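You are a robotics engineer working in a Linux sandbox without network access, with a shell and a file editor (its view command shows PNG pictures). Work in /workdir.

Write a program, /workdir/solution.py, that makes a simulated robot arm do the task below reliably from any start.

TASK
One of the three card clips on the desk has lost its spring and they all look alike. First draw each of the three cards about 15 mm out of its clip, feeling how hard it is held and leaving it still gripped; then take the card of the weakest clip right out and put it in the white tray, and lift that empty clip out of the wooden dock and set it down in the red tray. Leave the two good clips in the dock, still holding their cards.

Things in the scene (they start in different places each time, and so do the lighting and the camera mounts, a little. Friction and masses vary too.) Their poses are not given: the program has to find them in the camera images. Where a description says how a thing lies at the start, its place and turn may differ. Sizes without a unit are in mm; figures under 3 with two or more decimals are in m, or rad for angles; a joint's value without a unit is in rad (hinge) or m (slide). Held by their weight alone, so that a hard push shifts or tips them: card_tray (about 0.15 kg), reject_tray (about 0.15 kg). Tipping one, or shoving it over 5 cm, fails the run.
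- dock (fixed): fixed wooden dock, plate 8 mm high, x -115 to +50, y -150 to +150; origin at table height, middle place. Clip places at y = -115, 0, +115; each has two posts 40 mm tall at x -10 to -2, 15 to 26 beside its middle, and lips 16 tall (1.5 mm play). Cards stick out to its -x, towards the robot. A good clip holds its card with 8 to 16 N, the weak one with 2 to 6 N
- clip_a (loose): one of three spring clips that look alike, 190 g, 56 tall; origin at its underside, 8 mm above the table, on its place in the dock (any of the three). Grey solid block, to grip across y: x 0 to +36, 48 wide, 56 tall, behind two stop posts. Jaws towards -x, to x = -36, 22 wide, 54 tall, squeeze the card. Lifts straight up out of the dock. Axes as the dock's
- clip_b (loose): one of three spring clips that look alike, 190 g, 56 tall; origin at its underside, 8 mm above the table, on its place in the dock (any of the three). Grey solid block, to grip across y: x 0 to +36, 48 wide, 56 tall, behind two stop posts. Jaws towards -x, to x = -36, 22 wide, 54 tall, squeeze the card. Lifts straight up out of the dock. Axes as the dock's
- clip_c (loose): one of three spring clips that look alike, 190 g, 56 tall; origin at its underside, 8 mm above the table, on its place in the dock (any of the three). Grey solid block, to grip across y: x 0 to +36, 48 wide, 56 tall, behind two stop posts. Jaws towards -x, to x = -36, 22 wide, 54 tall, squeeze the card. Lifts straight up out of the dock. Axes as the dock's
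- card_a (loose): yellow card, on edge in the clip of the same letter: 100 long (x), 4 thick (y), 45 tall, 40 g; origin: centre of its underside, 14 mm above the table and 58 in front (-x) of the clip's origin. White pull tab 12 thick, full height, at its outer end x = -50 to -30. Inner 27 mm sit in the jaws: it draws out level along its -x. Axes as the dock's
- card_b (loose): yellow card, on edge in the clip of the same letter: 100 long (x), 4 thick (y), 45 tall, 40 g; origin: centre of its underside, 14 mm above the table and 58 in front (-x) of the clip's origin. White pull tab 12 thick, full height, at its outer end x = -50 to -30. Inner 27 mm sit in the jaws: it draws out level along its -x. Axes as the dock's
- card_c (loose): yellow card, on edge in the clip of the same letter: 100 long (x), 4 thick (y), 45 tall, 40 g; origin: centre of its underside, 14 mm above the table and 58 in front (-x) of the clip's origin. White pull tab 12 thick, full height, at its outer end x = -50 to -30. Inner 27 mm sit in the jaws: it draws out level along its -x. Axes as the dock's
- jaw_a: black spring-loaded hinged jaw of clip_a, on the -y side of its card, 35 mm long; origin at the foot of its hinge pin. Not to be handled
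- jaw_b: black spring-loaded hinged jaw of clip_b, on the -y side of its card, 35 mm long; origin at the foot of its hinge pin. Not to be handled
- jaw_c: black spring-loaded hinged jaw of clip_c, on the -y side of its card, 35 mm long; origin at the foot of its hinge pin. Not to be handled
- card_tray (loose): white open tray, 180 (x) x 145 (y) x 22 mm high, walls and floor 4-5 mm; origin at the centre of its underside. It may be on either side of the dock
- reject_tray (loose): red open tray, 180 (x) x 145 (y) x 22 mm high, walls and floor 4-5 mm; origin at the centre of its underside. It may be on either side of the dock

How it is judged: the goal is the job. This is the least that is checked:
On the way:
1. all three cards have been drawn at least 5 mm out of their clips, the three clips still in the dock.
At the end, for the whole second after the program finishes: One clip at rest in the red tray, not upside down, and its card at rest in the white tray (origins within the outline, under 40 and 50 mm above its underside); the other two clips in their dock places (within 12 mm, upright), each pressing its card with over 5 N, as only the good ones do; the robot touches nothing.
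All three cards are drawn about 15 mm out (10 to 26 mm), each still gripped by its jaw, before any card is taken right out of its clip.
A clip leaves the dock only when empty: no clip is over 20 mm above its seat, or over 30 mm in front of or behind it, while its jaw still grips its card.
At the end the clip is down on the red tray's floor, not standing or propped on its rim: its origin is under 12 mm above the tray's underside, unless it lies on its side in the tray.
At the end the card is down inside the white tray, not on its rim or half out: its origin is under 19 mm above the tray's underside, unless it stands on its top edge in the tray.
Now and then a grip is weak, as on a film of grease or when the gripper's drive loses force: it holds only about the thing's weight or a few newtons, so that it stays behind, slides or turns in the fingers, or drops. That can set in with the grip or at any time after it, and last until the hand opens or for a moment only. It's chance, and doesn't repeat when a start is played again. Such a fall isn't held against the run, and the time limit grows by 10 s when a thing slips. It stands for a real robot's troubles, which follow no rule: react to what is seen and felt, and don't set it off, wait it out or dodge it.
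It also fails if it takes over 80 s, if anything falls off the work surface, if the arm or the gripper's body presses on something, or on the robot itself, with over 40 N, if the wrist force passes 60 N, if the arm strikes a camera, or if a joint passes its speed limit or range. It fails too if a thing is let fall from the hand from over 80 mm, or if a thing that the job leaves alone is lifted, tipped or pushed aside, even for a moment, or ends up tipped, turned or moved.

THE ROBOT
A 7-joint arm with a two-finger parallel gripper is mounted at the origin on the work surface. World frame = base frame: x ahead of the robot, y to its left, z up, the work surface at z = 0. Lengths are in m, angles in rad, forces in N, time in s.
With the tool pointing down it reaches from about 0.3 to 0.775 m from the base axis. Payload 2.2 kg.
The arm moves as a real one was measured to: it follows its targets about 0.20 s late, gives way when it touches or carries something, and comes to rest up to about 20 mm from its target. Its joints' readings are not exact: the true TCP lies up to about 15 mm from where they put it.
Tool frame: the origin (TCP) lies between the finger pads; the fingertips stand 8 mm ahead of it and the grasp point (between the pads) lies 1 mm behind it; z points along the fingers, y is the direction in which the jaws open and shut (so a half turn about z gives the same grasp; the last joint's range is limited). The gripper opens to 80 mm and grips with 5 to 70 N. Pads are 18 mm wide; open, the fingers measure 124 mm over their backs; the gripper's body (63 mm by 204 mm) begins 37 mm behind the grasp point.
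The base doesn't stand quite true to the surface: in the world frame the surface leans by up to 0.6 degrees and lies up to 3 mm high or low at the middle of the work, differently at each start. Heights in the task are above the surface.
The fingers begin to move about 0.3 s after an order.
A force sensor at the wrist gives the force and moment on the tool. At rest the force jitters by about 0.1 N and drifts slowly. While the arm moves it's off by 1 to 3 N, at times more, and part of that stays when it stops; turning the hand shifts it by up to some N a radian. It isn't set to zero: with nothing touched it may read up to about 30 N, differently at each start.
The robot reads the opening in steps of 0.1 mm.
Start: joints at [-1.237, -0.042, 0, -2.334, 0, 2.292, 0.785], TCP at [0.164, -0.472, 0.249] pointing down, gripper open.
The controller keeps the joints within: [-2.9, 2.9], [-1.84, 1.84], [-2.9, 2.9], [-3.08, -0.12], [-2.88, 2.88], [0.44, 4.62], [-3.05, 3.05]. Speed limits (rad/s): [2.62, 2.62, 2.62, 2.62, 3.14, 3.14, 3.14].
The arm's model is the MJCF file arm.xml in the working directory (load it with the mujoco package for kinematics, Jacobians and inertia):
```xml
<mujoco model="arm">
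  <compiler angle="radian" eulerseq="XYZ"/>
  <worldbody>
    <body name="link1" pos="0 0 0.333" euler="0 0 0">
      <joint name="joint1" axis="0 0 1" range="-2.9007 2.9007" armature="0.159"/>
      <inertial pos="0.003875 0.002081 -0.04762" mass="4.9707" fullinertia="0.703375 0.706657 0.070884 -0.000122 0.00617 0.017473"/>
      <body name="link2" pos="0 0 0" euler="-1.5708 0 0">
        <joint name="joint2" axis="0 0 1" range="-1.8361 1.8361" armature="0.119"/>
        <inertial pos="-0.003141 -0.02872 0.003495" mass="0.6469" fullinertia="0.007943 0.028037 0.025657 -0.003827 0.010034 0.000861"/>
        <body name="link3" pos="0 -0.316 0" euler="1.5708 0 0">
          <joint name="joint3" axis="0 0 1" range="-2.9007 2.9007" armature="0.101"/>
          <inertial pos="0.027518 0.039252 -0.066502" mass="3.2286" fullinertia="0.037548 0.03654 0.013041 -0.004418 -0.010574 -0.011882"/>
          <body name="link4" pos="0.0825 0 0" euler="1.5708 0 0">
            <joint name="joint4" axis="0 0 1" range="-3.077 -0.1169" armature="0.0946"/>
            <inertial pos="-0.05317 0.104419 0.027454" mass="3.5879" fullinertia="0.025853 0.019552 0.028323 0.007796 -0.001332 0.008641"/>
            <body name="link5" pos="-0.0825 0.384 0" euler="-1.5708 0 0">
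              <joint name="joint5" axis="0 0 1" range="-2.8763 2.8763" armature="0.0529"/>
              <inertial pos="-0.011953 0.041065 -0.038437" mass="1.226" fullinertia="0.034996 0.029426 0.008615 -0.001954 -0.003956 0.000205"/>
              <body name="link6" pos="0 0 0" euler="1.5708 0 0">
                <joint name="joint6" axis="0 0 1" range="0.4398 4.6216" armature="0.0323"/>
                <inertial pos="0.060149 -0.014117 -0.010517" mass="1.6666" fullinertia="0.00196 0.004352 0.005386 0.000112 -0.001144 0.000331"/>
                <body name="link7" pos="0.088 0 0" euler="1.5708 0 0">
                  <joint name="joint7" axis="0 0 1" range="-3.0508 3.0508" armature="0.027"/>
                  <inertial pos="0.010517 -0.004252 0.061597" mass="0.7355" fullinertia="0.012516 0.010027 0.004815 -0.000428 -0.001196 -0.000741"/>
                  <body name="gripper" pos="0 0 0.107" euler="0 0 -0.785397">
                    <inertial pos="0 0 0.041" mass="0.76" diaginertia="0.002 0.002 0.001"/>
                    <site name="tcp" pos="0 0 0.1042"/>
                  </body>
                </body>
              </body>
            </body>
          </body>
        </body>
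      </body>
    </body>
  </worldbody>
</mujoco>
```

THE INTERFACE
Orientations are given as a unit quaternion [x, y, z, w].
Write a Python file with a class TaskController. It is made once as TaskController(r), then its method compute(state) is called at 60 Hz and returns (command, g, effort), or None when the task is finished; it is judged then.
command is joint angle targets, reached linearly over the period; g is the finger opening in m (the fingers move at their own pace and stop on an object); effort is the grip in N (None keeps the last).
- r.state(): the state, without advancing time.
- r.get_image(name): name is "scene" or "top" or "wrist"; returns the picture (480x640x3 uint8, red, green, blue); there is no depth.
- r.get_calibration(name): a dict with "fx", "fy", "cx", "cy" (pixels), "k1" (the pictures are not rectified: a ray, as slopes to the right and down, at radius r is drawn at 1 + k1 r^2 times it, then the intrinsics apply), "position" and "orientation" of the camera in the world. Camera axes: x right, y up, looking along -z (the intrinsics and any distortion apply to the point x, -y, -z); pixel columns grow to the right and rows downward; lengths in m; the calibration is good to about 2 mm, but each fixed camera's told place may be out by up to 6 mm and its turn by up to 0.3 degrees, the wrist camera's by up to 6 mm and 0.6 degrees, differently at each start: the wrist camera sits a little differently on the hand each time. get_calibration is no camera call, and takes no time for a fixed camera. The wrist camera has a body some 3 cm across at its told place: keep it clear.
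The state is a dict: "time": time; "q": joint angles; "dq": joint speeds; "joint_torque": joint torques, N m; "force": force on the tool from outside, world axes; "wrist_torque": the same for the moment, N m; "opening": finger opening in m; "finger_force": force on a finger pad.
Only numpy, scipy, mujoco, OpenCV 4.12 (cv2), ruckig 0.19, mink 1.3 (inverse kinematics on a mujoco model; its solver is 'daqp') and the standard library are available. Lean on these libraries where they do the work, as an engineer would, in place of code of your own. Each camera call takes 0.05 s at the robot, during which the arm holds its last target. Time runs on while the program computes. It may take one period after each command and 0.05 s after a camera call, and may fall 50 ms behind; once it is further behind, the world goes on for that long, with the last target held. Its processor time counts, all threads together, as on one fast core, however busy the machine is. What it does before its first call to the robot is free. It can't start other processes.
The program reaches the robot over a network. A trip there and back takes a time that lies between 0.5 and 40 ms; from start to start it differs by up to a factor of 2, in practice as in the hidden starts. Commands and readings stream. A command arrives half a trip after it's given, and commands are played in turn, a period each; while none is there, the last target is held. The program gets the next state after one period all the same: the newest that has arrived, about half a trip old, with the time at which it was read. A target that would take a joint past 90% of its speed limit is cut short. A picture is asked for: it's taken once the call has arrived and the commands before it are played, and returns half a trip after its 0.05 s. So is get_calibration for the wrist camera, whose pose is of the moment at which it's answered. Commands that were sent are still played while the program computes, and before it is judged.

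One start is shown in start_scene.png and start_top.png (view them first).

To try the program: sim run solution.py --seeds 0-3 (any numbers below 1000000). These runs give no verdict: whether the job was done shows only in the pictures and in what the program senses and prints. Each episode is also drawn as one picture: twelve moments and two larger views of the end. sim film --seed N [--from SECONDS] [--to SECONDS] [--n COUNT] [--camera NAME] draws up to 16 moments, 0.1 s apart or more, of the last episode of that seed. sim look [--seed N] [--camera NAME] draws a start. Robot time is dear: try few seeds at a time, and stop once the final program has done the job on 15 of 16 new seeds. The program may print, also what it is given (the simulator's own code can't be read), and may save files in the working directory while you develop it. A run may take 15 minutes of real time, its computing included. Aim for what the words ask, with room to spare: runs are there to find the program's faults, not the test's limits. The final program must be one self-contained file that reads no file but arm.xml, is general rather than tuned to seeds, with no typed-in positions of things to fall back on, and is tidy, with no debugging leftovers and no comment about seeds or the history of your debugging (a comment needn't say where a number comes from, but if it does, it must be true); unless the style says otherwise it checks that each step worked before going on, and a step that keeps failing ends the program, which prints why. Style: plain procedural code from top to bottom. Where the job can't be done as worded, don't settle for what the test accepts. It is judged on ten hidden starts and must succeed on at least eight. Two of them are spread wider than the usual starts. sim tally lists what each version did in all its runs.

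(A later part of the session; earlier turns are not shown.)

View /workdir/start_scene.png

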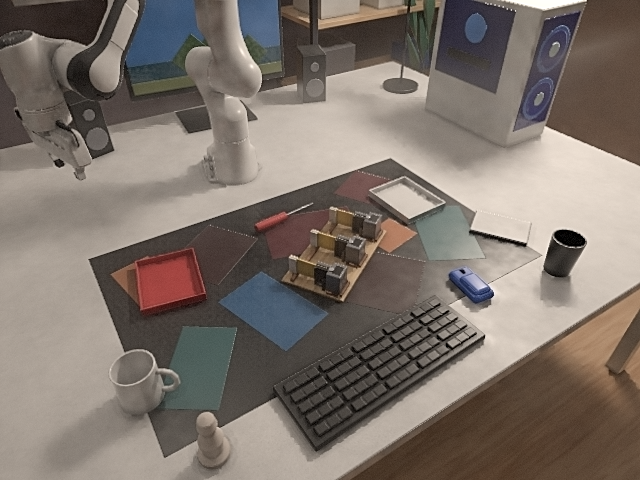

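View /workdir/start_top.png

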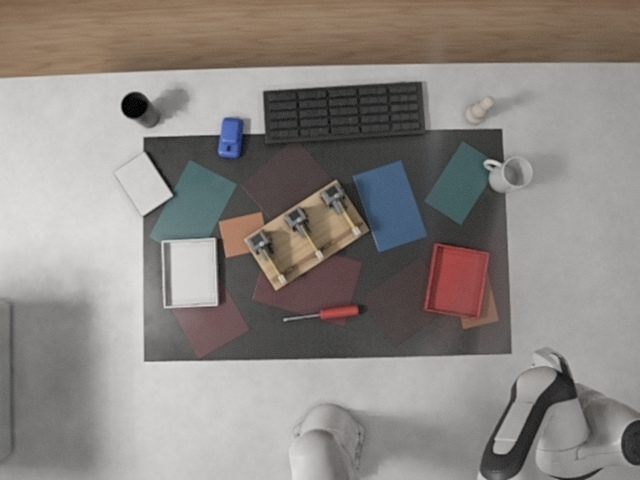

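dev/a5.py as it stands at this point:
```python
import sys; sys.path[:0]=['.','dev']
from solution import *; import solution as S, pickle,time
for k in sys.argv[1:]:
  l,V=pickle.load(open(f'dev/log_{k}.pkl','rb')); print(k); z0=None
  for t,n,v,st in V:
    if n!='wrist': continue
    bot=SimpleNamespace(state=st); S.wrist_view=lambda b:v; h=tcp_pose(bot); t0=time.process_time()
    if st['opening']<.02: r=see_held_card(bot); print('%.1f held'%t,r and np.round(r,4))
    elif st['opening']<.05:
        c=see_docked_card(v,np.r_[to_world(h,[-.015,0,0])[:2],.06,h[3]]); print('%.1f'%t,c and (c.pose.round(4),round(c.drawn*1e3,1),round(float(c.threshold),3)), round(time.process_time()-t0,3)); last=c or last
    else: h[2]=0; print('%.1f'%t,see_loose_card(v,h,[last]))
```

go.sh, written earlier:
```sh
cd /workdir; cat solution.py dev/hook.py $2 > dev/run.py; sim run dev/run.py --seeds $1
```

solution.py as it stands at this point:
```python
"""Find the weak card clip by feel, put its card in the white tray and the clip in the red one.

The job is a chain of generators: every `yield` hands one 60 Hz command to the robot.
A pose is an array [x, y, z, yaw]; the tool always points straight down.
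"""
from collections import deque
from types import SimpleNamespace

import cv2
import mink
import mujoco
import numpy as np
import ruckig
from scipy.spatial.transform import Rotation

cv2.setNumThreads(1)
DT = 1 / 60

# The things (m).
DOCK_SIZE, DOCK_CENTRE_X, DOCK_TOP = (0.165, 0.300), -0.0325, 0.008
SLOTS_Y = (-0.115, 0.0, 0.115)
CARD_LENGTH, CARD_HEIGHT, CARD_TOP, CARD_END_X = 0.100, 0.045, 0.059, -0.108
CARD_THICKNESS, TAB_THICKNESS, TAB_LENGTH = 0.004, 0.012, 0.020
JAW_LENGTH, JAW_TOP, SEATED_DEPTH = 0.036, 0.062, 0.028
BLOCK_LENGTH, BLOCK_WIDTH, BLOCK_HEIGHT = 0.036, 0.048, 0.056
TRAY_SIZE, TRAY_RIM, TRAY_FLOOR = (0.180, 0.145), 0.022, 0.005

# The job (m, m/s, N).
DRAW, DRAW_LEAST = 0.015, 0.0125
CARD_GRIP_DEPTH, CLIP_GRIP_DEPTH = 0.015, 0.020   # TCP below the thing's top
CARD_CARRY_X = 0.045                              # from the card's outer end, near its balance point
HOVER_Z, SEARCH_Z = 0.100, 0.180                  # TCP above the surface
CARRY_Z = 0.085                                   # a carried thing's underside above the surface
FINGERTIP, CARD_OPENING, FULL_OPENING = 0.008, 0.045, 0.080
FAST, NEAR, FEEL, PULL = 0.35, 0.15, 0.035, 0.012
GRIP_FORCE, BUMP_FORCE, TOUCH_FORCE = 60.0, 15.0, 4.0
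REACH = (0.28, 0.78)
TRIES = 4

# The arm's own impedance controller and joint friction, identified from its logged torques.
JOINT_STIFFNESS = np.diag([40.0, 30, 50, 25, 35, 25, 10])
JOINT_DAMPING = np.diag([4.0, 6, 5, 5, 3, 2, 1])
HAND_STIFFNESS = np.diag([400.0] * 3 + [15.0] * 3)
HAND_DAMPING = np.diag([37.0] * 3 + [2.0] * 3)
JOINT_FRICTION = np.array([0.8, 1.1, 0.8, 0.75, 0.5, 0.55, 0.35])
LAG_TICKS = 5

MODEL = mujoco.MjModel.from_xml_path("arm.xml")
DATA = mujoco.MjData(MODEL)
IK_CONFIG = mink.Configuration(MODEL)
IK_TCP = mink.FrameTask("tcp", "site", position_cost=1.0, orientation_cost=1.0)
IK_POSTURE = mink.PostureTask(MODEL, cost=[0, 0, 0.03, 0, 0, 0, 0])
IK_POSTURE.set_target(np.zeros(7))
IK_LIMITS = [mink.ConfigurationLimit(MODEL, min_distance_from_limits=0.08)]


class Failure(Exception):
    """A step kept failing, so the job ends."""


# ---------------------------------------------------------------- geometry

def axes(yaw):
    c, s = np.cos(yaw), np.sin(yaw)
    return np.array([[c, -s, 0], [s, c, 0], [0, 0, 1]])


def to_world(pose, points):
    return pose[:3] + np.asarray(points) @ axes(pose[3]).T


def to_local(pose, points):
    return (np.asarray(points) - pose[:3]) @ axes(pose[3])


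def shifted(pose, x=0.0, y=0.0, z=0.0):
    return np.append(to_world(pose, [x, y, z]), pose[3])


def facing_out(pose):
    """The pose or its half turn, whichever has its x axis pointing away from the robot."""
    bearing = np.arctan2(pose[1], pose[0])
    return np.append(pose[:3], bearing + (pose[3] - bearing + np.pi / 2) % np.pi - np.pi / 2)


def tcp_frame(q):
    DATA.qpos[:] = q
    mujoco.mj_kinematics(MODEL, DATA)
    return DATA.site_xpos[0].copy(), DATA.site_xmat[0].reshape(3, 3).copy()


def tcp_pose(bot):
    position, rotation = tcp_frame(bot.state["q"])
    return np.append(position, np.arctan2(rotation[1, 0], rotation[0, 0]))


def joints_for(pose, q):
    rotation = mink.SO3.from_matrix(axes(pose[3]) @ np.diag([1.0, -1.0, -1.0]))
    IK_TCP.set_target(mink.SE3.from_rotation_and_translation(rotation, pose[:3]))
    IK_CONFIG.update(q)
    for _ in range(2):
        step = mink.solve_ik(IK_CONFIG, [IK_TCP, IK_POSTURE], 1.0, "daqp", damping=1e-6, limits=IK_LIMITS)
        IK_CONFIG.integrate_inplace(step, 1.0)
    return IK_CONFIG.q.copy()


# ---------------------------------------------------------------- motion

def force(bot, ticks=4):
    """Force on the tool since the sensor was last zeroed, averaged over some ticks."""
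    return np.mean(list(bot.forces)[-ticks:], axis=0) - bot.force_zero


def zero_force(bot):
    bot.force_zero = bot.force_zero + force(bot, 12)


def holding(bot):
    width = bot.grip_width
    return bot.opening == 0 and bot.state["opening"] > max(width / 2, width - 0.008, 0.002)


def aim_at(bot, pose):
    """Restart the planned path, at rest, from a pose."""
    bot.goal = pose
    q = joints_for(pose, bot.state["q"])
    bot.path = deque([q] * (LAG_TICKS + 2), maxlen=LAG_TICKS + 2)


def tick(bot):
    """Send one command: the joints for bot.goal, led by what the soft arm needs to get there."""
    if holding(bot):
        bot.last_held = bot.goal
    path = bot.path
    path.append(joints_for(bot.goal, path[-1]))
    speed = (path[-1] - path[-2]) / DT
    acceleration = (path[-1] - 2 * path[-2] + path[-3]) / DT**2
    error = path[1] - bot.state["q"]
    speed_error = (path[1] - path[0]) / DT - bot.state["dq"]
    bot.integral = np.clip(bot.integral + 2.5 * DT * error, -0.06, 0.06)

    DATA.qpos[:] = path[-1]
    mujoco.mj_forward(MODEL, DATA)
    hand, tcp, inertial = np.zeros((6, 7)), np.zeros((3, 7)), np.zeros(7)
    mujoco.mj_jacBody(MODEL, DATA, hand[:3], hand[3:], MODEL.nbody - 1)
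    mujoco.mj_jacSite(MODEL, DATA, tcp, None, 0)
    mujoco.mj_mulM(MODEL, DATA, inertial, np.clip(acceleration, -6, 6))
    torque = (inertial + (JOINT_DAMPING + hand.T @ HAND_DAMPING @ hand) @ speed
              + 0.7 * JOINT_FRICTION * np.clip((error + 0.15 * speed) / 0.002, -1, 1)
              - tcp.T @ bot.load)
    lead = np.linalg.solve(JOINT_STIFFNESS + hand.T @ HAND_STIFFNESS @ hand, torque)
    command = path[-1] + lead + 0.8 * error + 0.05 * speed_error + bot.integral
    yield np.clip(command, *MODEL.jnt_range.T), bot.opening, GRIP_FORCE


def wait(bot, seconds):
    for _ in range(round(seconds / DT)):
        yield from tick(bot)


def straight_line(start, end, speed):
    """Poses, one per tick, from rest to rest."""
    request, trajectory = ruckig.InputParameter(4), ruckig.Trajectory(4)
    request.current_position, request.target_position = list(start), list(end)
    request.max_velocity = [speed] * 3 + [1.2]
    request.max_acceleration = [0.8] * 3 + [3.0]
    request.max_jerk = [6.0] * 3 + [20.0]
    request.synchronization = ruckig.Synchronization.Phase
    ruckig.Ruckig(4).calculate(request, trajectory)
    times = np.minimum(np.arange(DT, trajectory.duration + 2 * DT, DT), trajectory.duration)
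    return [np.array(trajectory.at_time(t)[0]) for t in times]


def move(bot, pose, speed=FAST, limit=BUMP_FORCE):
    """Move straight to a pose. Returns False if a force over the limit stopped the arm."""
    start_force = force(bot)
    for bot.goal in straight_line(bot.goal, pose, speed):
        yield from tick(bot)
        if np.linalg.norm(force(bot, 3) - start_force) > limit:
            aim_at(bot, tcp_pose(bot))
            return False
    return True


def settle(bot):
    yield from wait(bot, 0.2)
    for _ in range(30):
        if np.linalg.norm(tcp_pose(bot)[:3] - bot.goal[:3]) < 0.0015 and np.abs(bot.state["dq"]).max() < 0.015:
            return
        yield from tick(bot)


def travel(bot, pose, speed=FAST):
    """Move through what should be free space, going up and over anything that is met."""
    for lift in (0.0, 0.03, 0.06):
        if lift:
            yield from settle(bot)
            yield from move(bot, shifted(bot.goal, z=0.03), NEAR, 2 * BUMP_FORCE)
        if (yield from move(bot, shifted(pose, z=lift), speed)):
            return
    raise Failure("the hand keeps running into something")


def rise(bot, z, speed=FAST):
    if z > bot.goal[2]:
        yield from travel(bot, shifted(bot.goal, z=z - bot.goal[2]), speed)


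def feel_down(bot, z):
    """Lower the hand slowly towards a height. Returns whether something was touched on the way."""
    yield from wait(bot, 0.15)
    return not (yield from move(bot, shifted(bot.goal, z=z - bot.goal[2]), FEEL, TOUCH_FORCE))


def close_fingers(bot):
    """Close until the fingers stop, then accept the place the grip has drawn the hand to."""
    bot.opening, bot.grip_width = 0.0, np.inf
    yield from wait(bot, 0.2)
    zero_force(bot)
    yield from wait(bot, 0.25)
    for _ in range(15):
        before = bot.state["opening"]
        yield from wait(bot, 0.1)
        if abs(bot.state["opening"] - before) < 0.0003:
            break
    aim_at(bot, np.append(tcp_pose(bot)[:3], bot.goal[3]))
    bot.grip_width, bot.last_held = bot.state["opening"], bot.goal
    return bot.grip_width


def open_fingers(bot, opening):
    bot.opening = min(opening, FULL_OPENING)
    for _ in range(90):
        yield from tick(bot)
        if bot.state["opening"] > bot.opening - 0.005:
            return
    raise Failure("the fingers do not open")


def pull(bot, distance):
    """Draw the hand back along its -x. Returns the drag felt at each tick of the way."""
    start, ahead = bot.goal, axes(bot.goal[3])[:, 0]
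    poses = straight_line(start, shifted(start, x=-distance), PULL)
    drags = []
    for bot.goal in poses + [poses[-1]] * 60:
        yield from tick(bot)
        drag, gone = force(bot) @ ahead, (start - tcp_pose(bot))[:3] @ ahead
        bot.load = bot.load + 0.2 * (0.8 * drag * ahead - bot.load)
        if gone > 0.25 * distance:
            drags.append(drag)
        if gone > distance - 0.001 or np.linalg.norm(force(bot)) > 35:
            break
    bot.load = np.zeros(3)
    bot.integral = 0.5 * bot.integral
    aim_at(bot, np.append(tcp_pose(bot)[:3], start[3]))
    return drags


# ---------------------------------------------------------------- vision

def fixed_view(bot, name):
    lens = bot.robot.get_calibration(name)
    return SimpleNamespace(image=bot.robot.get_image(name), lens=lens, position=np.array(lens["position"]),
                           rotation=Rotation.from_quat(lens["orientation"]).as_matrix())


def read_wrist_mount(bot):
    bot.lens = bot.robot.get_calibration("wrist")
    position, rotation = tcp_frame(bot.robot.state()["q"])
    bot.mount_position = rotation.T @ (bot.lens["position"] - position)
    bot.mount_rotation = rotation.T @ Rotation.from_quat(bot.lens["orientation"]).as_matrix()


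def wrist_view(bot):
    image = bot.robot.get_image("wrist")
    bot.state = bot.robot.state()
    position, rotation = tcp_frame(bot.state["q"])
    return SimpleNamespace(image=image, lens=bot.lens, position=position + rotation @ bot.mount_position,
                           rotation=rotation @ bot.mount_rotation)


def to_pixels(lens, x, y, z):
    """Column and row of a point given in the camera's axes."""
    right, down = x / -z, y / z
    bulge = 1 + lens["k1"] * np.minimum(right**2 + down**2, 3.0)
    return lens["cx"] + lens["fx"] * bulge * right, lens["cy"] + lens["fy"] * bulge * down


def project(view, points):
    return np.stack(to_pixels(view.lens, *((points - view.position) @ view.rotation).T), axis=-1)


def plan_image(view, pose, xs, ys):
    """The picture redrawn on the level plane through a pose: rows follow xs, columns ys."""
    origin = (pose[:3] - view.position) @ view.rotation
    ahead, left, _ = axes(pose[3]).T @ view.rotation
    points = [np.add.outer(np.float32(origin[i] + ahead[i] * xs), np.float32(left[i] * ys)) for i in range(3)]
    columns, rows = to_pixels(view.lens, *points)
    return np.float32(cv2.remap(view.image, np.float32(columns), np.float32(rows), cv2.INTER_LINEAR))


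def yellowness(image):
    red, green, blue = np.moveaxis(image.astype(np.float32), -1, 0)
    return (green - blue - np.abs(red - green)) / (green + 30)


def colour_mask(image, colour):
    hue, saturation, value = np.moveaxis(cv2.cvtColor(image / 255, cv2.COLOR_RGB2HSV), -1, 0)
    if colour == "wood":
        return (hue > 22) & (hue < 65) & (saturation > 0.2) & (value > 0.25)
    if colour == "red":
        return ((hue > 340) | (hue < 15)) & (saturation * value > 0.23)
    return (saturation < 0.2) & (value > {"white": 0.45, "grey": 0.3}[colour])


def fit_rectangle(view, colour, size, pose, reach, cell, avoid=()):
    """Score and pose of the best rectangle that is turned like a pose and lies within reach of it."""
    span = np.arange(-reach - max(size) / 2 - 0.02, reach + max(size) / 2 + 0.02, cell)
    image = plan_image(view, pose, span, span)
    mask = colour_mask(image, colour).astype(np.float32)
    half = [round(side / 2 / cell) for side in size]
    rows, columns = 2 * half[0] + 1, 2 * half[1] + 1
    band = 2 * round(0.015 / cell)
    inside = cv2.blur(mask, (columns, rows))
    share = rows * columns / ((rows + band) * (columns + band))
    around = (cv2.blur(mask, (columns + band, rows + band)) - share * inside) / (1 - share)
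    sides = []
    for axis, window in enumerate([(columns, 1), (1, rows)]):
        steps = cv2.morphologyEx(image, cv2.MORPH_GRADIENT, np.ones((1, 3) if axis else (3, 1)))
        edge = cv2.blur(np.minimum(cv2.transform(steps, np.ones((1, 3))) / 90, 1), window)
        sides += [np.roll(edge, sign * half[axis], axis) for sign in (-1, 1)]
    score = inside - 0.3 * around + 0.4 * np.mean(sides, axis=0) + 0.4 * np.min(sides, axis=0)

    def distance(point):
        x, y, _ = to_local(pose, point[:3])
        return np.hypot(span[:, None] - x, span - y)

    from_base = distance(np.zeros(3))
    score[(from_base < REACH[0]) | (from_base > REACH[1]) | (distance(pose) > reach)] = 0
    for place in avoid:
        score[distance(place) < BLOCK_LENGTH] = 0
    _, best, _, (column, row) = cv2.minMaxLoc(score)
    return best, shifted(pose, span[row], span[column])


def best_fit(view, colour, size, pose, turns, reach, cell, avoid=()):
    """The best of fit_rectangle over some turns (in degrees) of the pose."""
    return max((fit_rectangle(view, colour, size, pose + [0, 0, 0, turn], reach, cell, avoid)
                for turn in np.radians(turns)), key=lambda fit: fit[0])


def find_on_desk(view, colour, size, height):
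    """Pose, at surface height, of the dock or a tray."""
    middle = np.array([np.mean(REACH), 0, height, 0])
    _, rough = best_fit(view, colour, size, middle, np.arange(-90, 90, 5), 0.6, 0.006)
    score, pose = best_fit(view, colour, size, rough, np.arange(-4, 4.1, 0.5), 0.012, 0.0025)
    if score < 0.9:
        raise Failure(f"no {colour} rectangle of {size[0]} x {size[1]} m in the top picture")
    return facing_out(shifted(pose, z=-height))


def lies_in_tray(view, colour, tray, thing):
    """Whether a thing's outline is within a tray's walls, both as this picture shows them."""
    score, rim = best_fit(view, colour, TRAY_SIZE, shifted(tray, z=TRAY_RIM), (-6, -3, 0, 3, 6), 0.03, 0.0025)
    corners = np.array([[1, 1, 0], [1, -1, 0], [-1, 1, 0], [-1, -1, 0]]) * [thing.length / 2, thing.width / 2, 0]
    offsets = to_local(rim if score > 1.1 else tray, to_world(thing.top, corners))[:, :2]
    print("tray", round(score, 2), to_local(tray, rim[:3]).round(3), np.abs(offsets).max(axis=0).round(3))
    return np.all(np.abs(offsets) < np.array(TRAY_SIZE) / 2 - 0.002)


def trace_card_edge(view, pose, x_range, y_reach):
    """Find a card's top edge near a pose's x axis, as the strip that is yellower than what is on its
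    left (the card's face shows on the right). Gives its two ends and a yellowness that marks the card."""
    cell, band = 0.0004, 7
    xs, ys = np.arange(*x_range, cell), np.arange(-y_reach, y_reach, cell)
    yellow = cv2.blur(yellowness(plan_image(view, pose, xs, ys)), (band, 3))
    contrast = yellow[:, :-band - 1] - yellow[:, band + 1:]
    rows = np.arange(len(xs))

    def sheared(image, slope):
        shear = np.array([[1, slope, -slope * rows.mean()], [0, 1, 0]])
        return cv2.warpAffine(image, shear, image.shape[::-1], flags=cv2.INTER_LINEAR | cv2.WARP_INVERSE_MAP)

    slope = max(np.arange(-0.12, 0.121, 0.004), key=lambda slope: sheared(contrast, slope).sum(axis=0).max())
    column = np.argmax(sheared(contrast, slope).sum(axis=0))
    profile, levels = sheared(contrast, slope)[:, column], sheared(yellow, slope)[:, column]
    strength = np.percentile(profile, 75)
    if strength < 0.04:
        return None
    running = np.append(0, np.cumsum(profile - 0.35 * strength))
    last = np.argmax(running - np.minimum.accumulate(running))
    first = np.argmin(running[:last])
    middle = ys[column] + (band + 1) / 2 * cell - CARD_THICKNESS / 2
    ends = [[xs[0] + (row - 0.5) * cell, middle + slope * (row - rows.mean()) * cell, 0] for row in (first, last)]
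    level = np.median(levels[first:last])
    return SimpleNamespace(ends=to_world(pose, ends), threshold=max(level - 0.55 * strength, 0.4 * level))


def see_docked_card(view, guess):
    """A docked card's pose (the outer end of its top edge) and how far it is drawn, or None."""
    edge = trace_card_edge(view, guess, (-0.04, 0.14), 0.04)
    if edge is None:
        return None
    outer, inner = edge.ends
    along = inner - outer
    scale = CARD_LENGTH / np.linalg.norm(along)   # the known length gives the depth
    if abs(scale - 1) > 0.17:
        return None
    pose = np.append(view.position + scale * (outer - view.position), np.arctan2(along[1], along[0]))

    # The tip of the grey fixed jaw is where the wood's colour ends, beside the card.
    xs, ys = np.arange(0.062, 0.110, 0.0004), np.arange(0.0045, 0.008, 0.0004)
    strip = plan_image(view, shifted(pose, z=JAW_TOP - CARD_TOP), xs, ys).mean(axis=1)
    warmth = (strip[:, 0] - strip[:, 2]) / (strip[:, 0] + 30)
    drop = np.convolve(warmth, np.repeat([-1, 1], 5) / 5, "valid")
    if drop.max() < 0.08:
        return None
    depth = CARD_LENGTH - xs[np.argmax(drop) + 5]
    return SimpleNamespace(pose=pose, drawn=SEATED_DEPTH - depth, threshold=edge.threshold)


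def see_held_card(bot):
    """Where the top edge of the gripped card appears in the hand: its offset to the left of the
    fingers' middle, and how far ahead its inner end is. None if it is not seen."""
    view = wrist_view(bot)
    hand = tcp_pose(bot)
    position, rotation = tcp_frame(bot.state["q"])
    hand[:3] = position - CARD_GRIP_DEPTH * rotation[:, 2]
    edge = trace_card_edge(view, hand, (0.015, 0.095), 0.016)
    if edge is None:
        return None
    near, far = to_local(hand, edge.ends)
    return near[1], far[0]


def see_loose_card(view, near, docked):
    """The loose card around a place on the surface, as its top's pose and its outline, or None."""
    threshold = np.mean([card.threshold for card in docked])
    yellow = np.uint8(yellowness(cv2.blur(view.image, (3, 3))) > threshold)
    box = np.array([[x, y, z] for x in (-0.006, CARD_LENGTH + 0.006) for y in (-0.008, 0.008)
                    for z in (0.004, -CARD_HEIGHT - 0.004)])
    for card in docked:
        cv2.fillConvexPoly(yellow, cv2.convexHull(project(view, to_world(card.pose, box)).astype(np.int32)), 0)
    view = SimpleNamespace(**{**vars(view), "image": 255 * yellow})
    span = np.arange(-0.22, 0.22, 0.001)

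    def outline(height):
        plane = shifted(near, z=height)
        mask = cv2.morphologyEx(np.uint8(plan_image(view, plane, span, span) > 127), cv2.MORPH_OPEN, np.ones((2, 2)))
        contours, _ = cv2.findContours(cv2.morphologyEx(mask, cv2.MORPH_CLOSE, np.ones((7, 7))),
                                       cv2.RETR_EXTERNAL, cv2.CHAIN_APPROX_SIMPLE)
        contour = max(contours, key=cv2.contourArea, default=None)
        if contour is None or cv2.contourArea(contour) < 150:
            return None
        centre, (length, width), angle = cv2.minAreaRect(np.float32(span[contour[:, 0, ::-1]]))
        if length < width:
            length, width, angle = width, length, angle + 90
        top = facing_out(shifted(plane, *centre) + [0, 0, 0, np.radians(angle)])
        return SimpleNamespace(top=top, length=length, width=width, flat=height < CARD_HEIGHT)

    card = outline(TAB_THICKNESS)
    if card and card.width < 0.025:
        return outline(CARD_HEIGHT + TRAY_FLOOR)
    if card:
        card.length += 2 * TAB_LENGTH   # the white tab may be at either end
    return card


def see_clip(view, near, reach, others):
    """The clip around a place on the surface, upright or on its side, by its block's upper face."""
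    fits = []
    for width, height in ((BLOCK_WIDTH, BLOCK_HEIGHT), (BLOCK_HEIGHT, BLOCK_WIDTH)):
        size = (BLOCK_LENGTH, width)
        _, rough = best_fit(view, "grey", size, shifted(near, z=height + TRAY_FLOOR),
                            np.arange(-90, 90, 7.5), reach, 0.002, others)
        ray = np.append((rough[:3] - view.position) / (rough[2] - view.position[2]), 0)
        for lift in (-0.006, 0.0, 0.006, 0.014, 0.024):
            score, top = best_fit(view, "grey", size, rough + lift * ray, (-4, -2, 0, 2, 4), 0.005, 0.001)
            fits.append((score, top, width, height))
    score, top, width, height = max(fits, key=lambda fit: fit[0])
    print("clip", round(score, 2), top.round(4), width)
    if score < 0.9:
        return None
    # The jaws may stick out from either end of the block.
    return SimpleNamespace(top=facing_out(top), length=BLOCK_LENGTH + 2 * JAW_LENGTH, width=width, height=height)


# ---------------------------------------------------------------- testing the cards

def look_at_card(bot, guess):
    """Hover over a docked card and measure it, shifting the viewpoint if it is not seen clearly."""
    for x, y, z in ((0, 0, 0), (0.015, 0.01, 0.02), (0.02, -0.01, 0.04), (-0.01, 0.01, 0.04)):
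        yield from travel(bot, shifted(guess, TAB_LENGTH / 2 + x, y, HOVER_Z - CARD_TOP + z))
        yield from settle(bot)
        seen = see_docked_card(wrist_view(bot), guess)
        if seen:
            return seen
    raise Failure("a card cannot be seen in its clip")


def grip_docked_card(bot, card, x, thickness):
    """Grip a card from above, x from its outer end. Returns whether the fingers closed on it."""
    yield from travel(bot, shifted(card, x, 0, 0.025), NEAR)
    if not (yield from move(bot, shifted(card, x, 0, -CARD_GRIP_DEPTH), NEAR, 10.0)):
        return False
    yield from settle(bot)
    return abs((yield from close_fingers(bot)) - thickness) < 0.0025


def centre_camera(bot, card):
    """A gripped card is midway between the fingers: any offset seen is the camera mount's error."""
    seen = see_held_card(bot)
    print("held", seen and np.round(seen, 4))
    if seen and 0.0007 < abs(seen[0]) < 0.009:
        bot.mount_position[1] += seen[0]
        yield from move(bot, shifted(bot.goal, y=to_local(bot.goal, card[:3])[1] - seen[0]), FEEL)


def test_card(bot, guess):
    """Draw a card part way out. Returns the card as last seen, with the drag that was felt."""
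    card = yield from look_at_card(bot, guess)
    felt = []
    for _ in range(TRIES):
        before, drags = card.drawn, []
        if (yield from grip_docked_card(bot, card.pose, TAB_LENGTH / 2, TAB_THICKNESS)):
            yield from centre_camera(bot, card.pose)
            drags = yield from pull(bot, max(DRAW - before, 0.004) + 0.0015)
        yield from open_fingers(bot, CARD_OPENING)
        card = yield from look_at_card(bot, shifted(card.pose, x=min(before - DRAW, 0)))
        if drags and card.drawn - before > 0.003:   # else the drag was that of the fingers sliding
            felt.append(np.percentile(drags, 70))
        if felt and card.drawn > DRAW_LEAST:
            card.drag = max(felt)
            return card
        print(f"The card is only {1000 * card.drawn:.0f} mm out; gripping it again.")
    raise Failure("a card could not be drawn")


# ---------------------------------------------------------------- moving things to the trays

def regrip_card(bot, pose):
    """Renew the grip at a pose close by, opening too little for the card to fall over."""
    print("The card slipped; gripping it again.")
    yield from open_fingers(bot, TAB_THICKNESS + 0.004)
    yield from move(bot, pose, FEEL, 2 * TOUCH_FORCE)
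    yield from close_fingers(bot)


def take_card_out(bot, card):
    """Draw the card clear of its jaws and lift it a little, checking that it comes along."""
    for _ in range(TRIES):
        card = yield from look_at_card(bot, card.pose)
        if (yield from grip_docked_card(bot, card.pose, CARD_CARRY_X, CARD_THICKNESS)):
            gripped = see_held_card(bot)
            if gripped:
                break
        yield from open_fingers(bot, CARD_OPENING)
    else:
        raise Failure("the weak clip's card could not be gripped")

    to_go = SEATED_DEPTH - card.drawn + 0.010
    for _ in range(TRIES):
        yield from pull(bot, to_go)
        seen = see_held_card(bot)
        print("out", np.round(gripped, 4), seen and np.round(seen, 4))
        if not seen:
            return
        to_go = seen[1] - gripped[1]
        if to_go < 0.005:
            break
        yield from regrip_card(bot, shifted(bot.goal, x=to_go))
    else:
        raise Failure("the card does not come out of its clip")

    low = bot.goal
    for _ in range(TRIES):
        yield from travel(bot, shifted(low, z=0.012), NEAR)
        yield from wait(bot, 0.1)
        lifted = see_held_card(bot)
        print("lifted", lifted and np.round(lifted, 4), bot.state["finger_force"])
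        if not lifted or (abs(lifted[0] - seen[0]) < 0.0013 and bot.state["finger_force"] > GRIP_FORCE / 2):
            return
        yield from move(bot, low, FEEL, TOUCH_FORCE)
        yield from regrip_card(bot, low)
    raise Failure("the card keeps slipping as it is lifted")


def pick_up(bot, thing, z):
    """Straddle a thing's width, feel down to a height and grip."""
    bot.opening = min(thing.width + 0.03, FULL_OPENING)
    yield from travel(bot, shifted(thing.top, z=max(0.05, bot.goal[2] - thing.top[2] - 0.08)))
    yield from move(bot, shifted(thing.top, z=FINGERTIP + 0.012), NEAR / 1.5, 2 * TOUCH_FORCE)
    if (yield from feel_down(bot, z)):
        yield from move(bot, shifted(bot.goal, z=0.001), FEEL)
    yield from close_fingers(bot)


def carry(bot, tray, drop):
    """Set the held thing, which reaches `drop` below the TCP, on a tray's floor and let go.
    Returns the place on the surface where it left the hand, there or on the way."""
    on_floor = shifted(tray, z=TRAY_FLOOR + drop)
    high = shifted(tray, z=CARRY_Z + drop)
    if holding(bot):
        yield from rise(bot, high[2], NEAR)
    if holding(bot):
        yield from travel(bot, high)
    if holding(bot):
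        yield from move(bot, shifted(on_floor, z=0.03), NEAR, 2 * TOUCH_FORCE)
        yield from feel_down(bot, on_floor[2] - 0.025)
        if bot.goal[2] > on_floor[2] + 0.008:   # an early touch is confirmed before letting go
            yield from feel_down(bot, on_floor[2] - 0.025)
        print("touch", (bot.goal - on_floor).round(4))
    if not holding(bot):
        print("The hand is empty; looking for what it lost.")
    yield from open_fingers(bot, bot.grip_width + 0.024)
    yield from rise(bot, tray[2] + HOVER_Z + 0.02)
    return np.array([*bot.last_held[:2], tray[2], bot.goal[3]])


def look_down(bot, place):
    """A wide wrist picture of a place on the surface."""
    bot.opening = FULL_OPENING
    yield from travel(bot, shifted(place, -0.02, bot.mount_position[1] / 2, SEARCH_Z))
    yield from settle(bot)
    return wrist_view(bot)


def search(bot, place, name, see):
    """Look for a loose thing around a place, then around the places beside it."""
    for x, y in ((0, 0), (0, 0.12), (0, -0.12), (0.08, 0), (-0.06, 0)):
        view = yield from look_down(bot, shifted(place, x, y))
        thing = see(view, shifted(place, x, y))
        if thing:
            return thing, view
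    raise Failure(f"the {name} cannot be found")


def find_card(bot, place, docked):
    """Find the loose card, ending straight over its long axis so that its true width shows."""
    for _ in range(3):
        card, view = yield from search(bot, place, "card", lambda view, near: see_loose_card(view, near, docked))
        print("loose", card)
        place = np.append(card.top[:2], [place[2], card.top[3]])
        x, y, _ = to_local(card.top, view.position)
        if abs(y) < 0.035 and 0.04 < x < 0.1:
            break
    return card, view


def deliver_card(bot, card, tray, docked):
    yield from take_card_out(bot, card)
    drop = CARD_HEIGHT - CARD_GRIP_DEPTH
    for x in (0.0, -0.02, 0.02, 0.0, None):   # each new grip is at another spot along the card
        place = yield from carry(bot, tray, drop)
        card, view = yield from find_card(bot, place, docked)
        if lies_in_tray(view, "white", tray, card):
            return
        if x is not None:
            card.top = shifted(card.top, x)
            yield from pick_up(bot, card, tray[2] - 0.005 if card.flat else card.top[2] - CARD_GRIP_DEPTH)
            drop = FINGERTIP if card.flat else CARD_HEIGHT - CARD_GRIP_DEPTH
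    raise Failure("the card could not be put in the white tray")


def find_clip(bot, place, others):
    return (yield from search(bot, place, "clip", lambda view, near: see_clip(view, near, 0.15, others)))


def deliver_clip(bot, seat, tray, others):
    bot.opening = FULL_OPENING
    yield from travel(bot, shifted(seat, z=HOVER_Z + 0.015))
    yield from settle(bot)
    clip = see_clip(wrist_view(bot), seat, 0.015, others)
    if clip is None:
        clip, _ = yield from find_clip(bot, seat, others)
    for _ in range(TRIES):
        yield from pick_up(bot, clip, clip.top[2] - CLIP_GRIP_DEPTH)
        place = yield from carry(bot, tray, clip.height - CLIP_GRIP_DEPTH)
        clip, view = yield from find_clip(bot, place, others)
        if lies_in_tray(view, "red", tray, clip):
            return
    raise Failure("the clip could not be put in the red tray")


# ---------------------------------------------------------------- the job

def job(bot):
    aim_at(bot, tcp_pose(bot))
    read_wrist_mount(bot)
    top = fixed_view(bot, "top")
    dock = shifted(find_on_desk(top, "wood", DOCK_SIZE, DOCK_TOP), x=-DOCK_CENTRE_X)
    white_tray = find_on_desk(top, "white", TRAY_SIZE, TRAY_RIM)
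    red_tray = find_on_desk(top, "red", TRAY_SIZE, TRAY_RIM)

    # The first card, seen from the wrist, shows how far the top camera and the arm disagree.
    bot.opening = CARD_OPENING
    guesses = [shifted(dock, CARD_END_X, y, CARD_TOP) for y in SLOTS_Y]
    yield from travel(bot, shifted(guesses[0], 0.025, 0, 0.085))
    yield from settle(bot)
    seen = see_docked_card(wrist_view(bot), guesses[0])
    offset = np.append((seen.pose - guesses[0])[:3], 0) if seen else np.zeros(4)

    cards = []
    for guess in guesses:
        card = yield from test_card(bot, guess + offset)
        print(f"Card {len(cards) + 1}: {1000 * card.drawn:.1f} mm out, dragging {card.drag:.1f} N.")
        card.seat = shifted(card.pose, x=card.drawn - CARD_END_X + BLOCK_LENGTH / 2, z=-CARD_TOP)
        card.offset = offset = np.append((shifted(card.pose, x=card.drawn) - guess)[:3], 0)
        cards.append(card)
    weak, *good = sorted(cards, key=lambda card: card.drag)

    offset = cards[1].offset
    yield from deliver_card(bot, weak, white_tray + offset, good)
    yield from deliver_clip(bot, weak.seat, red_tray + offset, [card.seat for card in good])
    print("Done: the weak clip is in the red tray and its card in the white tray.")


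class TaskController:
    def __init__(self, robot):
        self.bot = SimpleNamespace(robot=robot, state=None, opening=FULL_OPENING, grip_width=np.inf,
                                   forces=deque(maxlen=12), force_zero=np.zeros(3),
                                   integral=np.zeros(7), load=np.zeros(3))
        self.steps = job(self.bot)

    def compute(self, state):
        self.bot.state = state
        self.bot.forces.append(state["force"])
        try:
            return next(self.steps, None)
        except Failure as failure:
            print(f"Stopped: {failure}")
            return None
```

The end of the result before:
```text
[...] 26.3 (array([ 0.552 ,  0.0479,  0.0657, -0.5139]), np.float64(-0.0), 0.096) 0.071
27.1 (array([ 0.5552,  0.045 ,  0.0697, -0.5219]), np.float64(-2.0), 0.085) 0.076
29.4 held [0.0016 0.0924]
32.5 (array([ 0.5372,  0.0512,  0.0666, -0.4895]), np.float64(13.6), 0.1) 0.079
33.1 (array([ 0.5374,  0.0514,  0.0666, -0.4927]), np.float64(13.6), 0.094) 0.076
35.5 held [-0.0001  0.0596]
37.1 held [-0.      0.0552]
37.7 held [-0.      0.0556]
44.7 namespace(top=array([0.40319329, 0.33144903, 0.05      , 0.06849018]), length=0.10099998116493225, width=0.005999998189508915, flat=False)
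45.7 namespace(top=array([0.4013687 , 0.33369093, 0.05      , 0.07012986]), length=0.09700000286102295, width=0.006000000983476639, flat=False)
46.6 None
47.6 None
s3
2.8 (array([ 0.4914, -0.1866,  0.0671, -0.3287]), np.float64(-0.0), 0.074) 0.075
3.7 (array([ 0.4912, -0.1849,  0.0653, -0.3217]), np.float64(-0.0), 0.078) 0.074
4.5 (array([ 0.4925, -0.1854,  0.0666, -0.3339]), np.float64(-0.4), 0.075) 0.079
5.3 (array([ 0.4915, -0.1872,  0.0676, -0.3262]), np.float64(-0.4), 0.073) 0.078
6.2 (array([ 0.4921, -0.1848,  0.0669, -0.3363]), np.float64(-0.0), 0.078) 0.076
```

```bash
cd /workdir; cat > dev/a7.py <<'E'
import sys; sys.path[:0]=['.','dev']
from solution import *; import solution as S, pickle,time
l,V=pickle.load(open('dev/log_s1.pkl','rb')); o=[]
for t,n,v,st in V:
    if round(t,1) in (10.5,15.6,27.6,25.0):
        h=tcp_pose(SimpleNamespace(state=st)); g=np.r_[to_world(h,[-.015,0,0])[:2],.06 if t<20 else h[2]+.015,h[3]]
        e=trace_card_edge(v,g,(-.04,.14),.04); print(t,to_local(g,e.ends))
        im=plan_image(v,g,np.arange(-.04,.14,.0004),np.arange(-.04,.04,.0004))
        o+=[np.uint8(im[...,::-1]),cv2.applyColorMap(np.uint8(np.clip((yellowness(im)+.1)/.6,0,1)*255),2)]
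cv2.imwrite('m1.png',np.hstack(o)[::-1,::-1])
E
python dev/a7.py
```

View /workdir/m1.png

```text
10.5083 [[-0.027     0.000464  0.      ]
 [ 0.1098    0.0032    0.      ]]
15.6333 [[-0.0202    0.00176   0.      ]
 [ 0.1058    0.000752  0.      ]]
24.975 [[-0.0138  0.0012  0.    ]
 [ 0.077   0.0012  0.    ]]
27.5667 [[-0.0138     0.0013088  0.       ]
 [ 0.0714     0.0006272  0.       ]]
```

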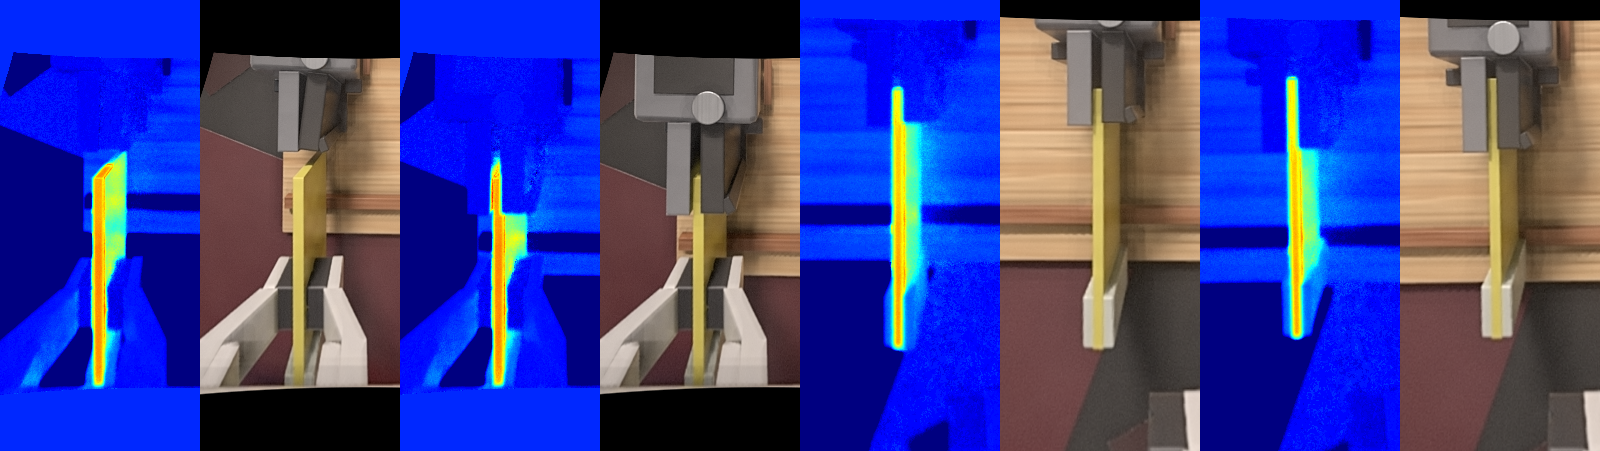

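```bash
cd /workdir; python - <<'E'
s=open('solution.py').read()
s=s.replace("return (green - blue - np.abs(red - green)) / (green + 30)","return np.maximum(green - blue - np.abs(red - green), 0) / (green + 30)")
a=s.index('    rows = np.arange(len(xs))'); b=s.index('    strength = ')
s=s[:a]+'''    rows, columns = np.arange(len(xs)), np.arange(contrast.shape[1])

    def along(image, slope, column, step=1):
        """Samples of an image on the straight line(s) through a column of its middle row."""
        lines = np.add.outer(np.rint(slope * (rows[::step] - rows.mean())).astype(int), np.atleast_1d(column))
        return image[rows[::step, None], np.clip(lines, 0, columns[-1])]

    slopes = np.arange(-0.12, 0.121, 0.003)
    totals = np.array([along(contrast, slope, columns, 5).sum(axis=0) for slope in slopes])
    best, column = np.unravel_index(np.argmax(totals), totals.shape)
    slope = slopes[best]
    profile, levels = along(contrast, slope, column)[:, 0], along(yellow, slope, column)[:, 0]
'''+s[b:]
s=s.replace('''CARD_THICKNESS)):
            gripped = see_held_card(bot)
            if gripped:
                break
''','''CARD_THICKNESS)):
            break
''').replace("np.round(gripped, 4), ","").replace("to_go = seen[1] - gripped[1]","to_go = seen[1] - (CARD_LENGTH - CARD_CARRY_X)   # how far the card stayed behind")
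open('solution.py','w').write(s)
E
python dev/a5.py s1 s2 s3
```

```text
s1
3.1 (array([ 0.4694, -0.2111,  0.0695,  0.0795]), np.float64(0.4), 0.148) 0.028
4.0 (array([ 0.469 , -0.21  ,  0.0679,  0.0842]), np.float64(0.8), 0.139) 0.026
6.2 held [0.004  0.0912]
9.3 (array([ 0.4548, -0.2138,  0.067 ,  0.076 ]), np.float64(13.6), 0.14) 0.025
10.5 (array([ 0.4638, -0.0974,  0.0665,  0.0888]), np.float64(-0.0), 0.146) 0.025
12.7 held [0.0006 0.09  ]
15.6 (array([ 0.4482, -0.0977,  0.066 ,  0.0826]), np.float64(14.0), 0.146) 0.026
16.8 (array([0.4578, 0.0188, 0.0669, 0.0902]), np.float64(-0.0), 0.146) 0.024
19.0 held [0.0006 0.09  ]
22.0 (array([0.4418, 0.0178, 0.0665, 0.0956]), np.float64(14.4), 0.146) 0.024
22.6 (array([0.4421, 0.0177, 0.0669, 0.0952]), np.float64(14.0), 0.144) 0.025
25.0 held [0.0007 0.0612]
27.0 held [0.0011 0.0564]
27.6 held [0.0011 0.0564]
34.3 namespace(top=array([0.39874205, 0.25552764, 0.05      , 0.10571319]), length=0.10400000214576721, width=0.0040000006556510925, flat=False)
36.4 namespace(top=array([ 0.46587872, -0.12361228,  0.012     ,  0.10098294]), length=0.11900000363588334, width=0.037999995052814484, flat=True)
46.8 namespace(top=array([ 0.46414853, -0.19345251,  0.012     ,  0.01680031]), length=0.1559999966621399, width=0.0429999977350235, flat=True)
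s2
2.5 (array([ 0.4331, -0.1511,  0.0659, -0.5255]), np.float64(-0.4), 0.093) 0.028
3.5 (array([ 0.4324, -0.1482,  0.0625, -0.52  ]), np.float64(0.4), 0.097) 0.027
5.7 held [0.0018 0.0936]
8.6 (array([ 0.4207, -0.1467,  0.0634, -0.4916]), np.float64(10.0), 0.1) 0.029
10.7 held [-0.0002  0.0916]
13.2 (array([ 0.4165, -0.1467,  0.0638, -0.4768]), np.float64(14.4), 0.104) 0.028
14.2 (array([ 0.4918, -0.0509,  0.0625, -0.5142]), np.float64(-0.4), 0.098) 0.026
15.0 (array([ 0.493 , -0.0525,  0.0639, -0.5288]), np.float64(-1.2), 0.103) 0.028
17.4 held [0.0014 0.092 ]
20.5 (array([ 0.4817, -0.0515,  0.0626, -0.4708]), np.float64(8.0), 0.1) 0.028
22.7 held [-0.0014  0.0908]
25.2 (array([ 0.4765, -0.0489,  0.0629, -0.4618]), np.float64(14.0), 0.107) 0.029
26.3 (array([ 0.5521,  0.048 ,  0.0652, -0.5149]), np.float64(-0.0), 0.1) 0.029
27.1 (array([ 0.5545,  0.0457,  0.0686, -0.5299]), np.float64(-1.2), 0.103) 0.026
29.4 held [0.0016 0.0924]
32.5 (array([ 0.5373,  0.0517,  0.0643, -0.4895]), np.float64(13.6), 0.104) 0.024
33.1 (array([ 0.5371,  0.0513,  0.0643, -0.4867]), np.float64(13.6), 0.11) 0.028
35.5 held [-0.0001  0.0592]
37.1 held [0.0001 0.0552]
37.7 held [0.0002 0.0556]
44.7 namespace(top=array([0.40269447, 0.33141482, 0.05      , 0.06849018]), length=0.09999998658895493, width=0.005999998189508915, flat=False)
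45.7 namespace(top=array([0.40140373, 0.33319216, 0.05      , 0.07012986]), length=0.09700000286102295, width=0.005000000819563866, flat=False)
46.6 None
47.6 None
s3
2.8 (array([ 0.4908, -0.1859,  0.0652, -0.3337]), np.float64(0.4), 0.081) 0.025
3.7 (array([ 0.491 , -0.1846,  0.0644, -0.3227]), np.float64(0.4), 0.088) 0.024
4.5 (array([ 0.4916, -0.1855,  0.0656, -0.3339]), np.float64(-0.0), 0.092) 0.016
5.3 (array([ 0.4905, -0.1861,  0.0652, -0.3292]), np.float64(0.4), 0.078) 0.015
6.2 (array([ 0.4922, -0.1847,  0.0663, -0.3393]), np.float64(-0.0), 0.083) 0.015
```

```bash
cd /workdir; cat > dev/inject.py <<'E'

_rng=None
def test_card(bot,guess):
    global _rng
    _rng=_rng or np.random.default_rng(int(abs(guess[0])*1e6))
    c=yield from look_at_card(bot,guess); c.drag=_rng.random(); return c
_carry=carry; _n={}
def carry(bot,tray,drop):
    key=round(tray[1],2); _n[key]=_n.get(key,0)+1
    p0=bot.goal.copy(); f=_rng.uniform(-.15,.9); left=None
    g=_carry(bot,tray,drop)
    try:
        while True:
            c,o,e=next(g)
            if _n[key]==1:
                if left is None and (np.linalg.norm((bot.goal-p0)[:2])>f*np.linalg.norm((tray-p0)[:2]) if f>0 else bot.goal[2]>p0[2]+.02): left=14; print('INJECT',round(f,2),round(bot.state['time'],1))
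                if left: left-=1; o=bot.grip_width+.004
            yield c,o,e
    except StopIteration as s: return s.value
E
bash dev/go.sh 3-4; bash dev/go.sh 5-7 dev/inject.py
```

```text
seed 3: ran (48.24 s, 0.71 s of it while the program computed)
  peaks (forces smoothed over 0.04 s; joint_speed as a share of its limit): {'wrist_N': 7.78, 'joint_speed': 0.37}
  printed:
    held [-0.0006  0.0896]
    Card 1: 14.4 mm out, dragging 6.8 N.
    held [-0.001   0.0892]
    Card 2: 15.6 mm out, dragging 0.9 N.
    held [0.0006 0.0892]
    Card 3: 14.8 mm out, dragging 6.4 N.
    out [0.001  0.0564]
    lifted [0.001  0.0564] 59.989038705825806
    touch [ 0.0001  0.0004  0.     -0.0001]
    loose namespace(top=array([0.62237552, 0.22488984, 0.05670955, 0.05225787]), length=0.09799999743700027, width=0.006000000052154064, flat=False)
    tray 1.59 [0.005 0.    0.022] [0.053 0.003]
    clip 1.55 [ 0.6436 -0.1162  0.0617 -0.3131] 0.048
    touch [-0.     -0.0004 -0.0136  0.0007]
    clip 1.48 [ 0.4491 -0.4141  0.0617 -0.1215] 0.048
    tray 1.45 [-0.002 -0.007  0.022] [0.06  0.031]
    Done: the weak clip is in the red tray and its card in the white tray.
    log 0843
seed 4: ran (53.28 s, 0.71 s of it while the program computed)
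  peaks (forces smoothed over 0.04 s; joint_speed as a share of its limit): {'wrist_N': 6.79, 'joint_speed': 0.41}
  printed:
    held [0.0002 0.0896]
    Card 1: 15.2 mm out, dragging 5.5 N.
    held [0.0002 0.0896]
    Card 2: 14.8 mm out, dragging 5.5 N.
    held [-0.0002  0.0892]
    Card 3: 14.8 mm out, dragging 0.9 N.
    out [0.0001 0.0564]
    lifted [0.0001 0.0564] 59.987109303474426
    touch [0.0001 0.0003 0.001  0.0003]
    loose namespace(top=array([0.50140229, 0.37156018, 0.05315346, 0.17485601]), length=0.09600000083446503, width=0.004000000189989805, flat=False)
    tray 1.58 [0.005 0.    0.022] [0.052 0.003]
    clip 1.28 [ 0.6286  0.2291  0.0602 -0.0074] 0.048
    The hand is empty; looking for what it lost.
    clip 1.58 [0.631  0.2282 0.0582 0.0275] 0.048
    tray 0.0 [-0.154 -0.125  0.022] [0.183 0.476]
    touch [ 0.0003 -0.0003 -0.0099  0.0009]
    clip 1.56 [ 0.5124 -0.229   0.0582 -0.0078] 0.048
    tray 1.64 [-0.002 -0.005  0.022] [0.055 0.029]
    Done: the weak clip is in the red tray and its card in the white tray.
    log 4256
seed 3 drawn, picture: /workdir/pics/film_10_3.png
seed 4 drawn, picture: /workdir/pics/film_10_4.png
2 run
seed 5: ran (39.43 s, 0.75 s of it while the program computed)
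  peaks (forces smoothed over 0.04 s; joint_speed as a share of its limit): {'wrist_N': 23.73, 'joint_speed': 0.4}
  printed:
    Card 1: -0.0 mm out, dragging 0.7 N.
    Card 2: -0.4 mm out, dragging 0.2 N.
    Card 3: -0.0 mm out, dragging 0.5 N.
    out [-0.0002  0.0568]
    lifted [-0.0002  0.0568] 59.97979760169983
    INJECT 0.17 14.9
    The hand is empty; looking for what it lost.
    loose namespace(top=array([ 0.43140662,  0.34682495,  0.01464894, -0.08699775]), length=0.12090838044881821, width=0.04666062444448471, flat=True)
    tray 1.53 [0.003 0.003 0.022] [0.08  0.065]
    clip 1.47 [ 0.657   0.1294  0.0776 -1.4042] 0.048
    The hand is empty; looking for what it lost.
    INJECT -0.13 25.1
    clip 1.22 [0.6375 0.1393 0.0776 0.1681] 0.048
    tray 0.03 [-0.011  0.027  0.022] [0.194 0.5  ]
    touch [ 0.0001 -0.0006  0.0066  0.0015]
    clip 1.36 [ 0.5469 -0.351   0.0576  0.1062] 0.048
    tray 1.51 [-0.007 -0.01   0.022] [0.059 0.028]
    Done: the weak clip is in the red tray and its card in the white tray.
    log 7531
seed 6: ran (59.52 s, 1.11 s of it while the program computed)
  peaks (forces smoothed over 0.04 s; joint_speed as a share of its limit): {'wrist_N': 8.5, 'joint_speed': 0.37}
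  printed:
    Card 1: -0.0 mm out, dragging 0.1 N.
    Card 2: -0.4 mm out, dragging 0.8 N.
    Card 3: -0.0 mm out, dragging 0.4 N.
    out [-0.0017  0.0576]
    lifted [-0.0017  0.0576] 59.98659789562225
    INJECT 0.64 15.6
    touch [ 0.     -0.0003 -0.0172  0.    ]
    The hand is empty; looking for what it lost.
    loose namespace(top=array([ 0.51589047, -0.39613641,  0.02493179, -0.00054337]), length=0.12035820722579957, width=0.045369699597358704, flat=True)
    loose namespace(top=array([ 0.51270626, -0.3981233 ,  0.02493179, -0.0172085 ]), length=0.11982224225997926, width=0.04504374414682388, flat=True)
    tray 1.49 [-0.007 -0.007  0.022] [0.107 0.067]
    touch [-0.      0.0002  0.0059 -0.001 ]
    loose namespace(top=array([ 0.47376124, -0.34810309,  0.02493179, -0.02719043]), length=0.12100000023841859, width=0.04500000178813934, flat=True)
    tray 0.85 [-0.02   0.02   0.022] [0.061 0.025]
    clip 1.5 [ 0.5717 -0.1899  0.0684  0.1317] 0.048
    INJECT 0.86 39.3
    touch [ 0.0002 -0.0003 -0.0156 -0.0016]
    The hand is empty; looking for what it lost.
    clip 1.43 [ 0.4178  0.3644  0.0599 -1.4415] 0.056
    tray 1.11 [0.01  0.026 0.022] [0.06  0.129]
    touch [ 0.0008  0.0007  0.0105 -0.0015]
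    clip 1.41 [ 0.4092  0.2748  0.0679 -0.0015] 0.048
    tray 0.96 [0.007 0.028 0.022] [0.061 0.046]
    Done: the weak clip is in the red tray and its card in the white tray.
    log 9676
seed 7: ran (51.21 s, 0.62 s of it while the program computed)
  peaks (forces smoothed over 0.04 s; joint_speed as a share of its limit): {'wrist_N': 11.33, 'joint_speed': 0.44}
  printed:
    Card 1: -0.0 mm out, dragging 0.4 N.
    Card 2: -0.0 mm out, dragging 0.3 N.
    Card 3: -0.0 mm out, dragging 0.3 N.
    out [0.0025 0.0556]
    lifted [0.0022 0.056 ] 59.85579192638397
    INJECT 0.07 13.3
    The hand is empty; looking for what it lost.
    loose namespace(top=array([0.54033612, 0.2641767 , 0.01947982, 0.16264524]), length=0.121466443836689, width=0.047839436680078506, flat=True)
    loose namespace(top=array([0.53876734, 0.26138584, 0.01947982, 0.16264524]), length=0.12200000226497651, width=0.04699999839067459, flat=True)
    tray 1.54 [0.002 0.    0.022] [0.139 0.195]
    touch [-0.0002  0.0005  0.0017 -0.0012]
    loose namespace(top=array([ 0.47751679,  0.42645966,  0.01947982, -0.14953056]), length=0.12299998939037324, width=0.046999990940093994, flat=True)
    tray 1.39 [0.01  0.008 0.022] [0.073 0.033]
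    clip 1.29 [0.6074 0.0607 0.0691 0.0068] 0.048
    INJECT 0.49 34.6
    The hand is empty; looking for what it lost.
    clip 1.19 [ 0.4955 -0.245   0.0625  1.1432] 0.048
    tray 1.27 [ 0.003 -0.03   0.022] [0.079 0.201]
    touch [ 0.0001 -0.0005 -0.0029  0.0007]
    clip 1.49 [ 0.435  -0.3511  0.0625 -0.2   ] 0.048
    tray 1.1 [ 0.003 -0.03   0.022] [0.062 0.057]
    Done: the weak clip is in the red tray and its card in the white tray.
    log 2782
seed 5 drawn, picture: /workdir/pics/film_13_5.png
seed 6 drawn, picture: /workdir/pics/film_13_6.png
seed 7 drawn, picture: /workdir/pics/film_13_7.png
3 run
```

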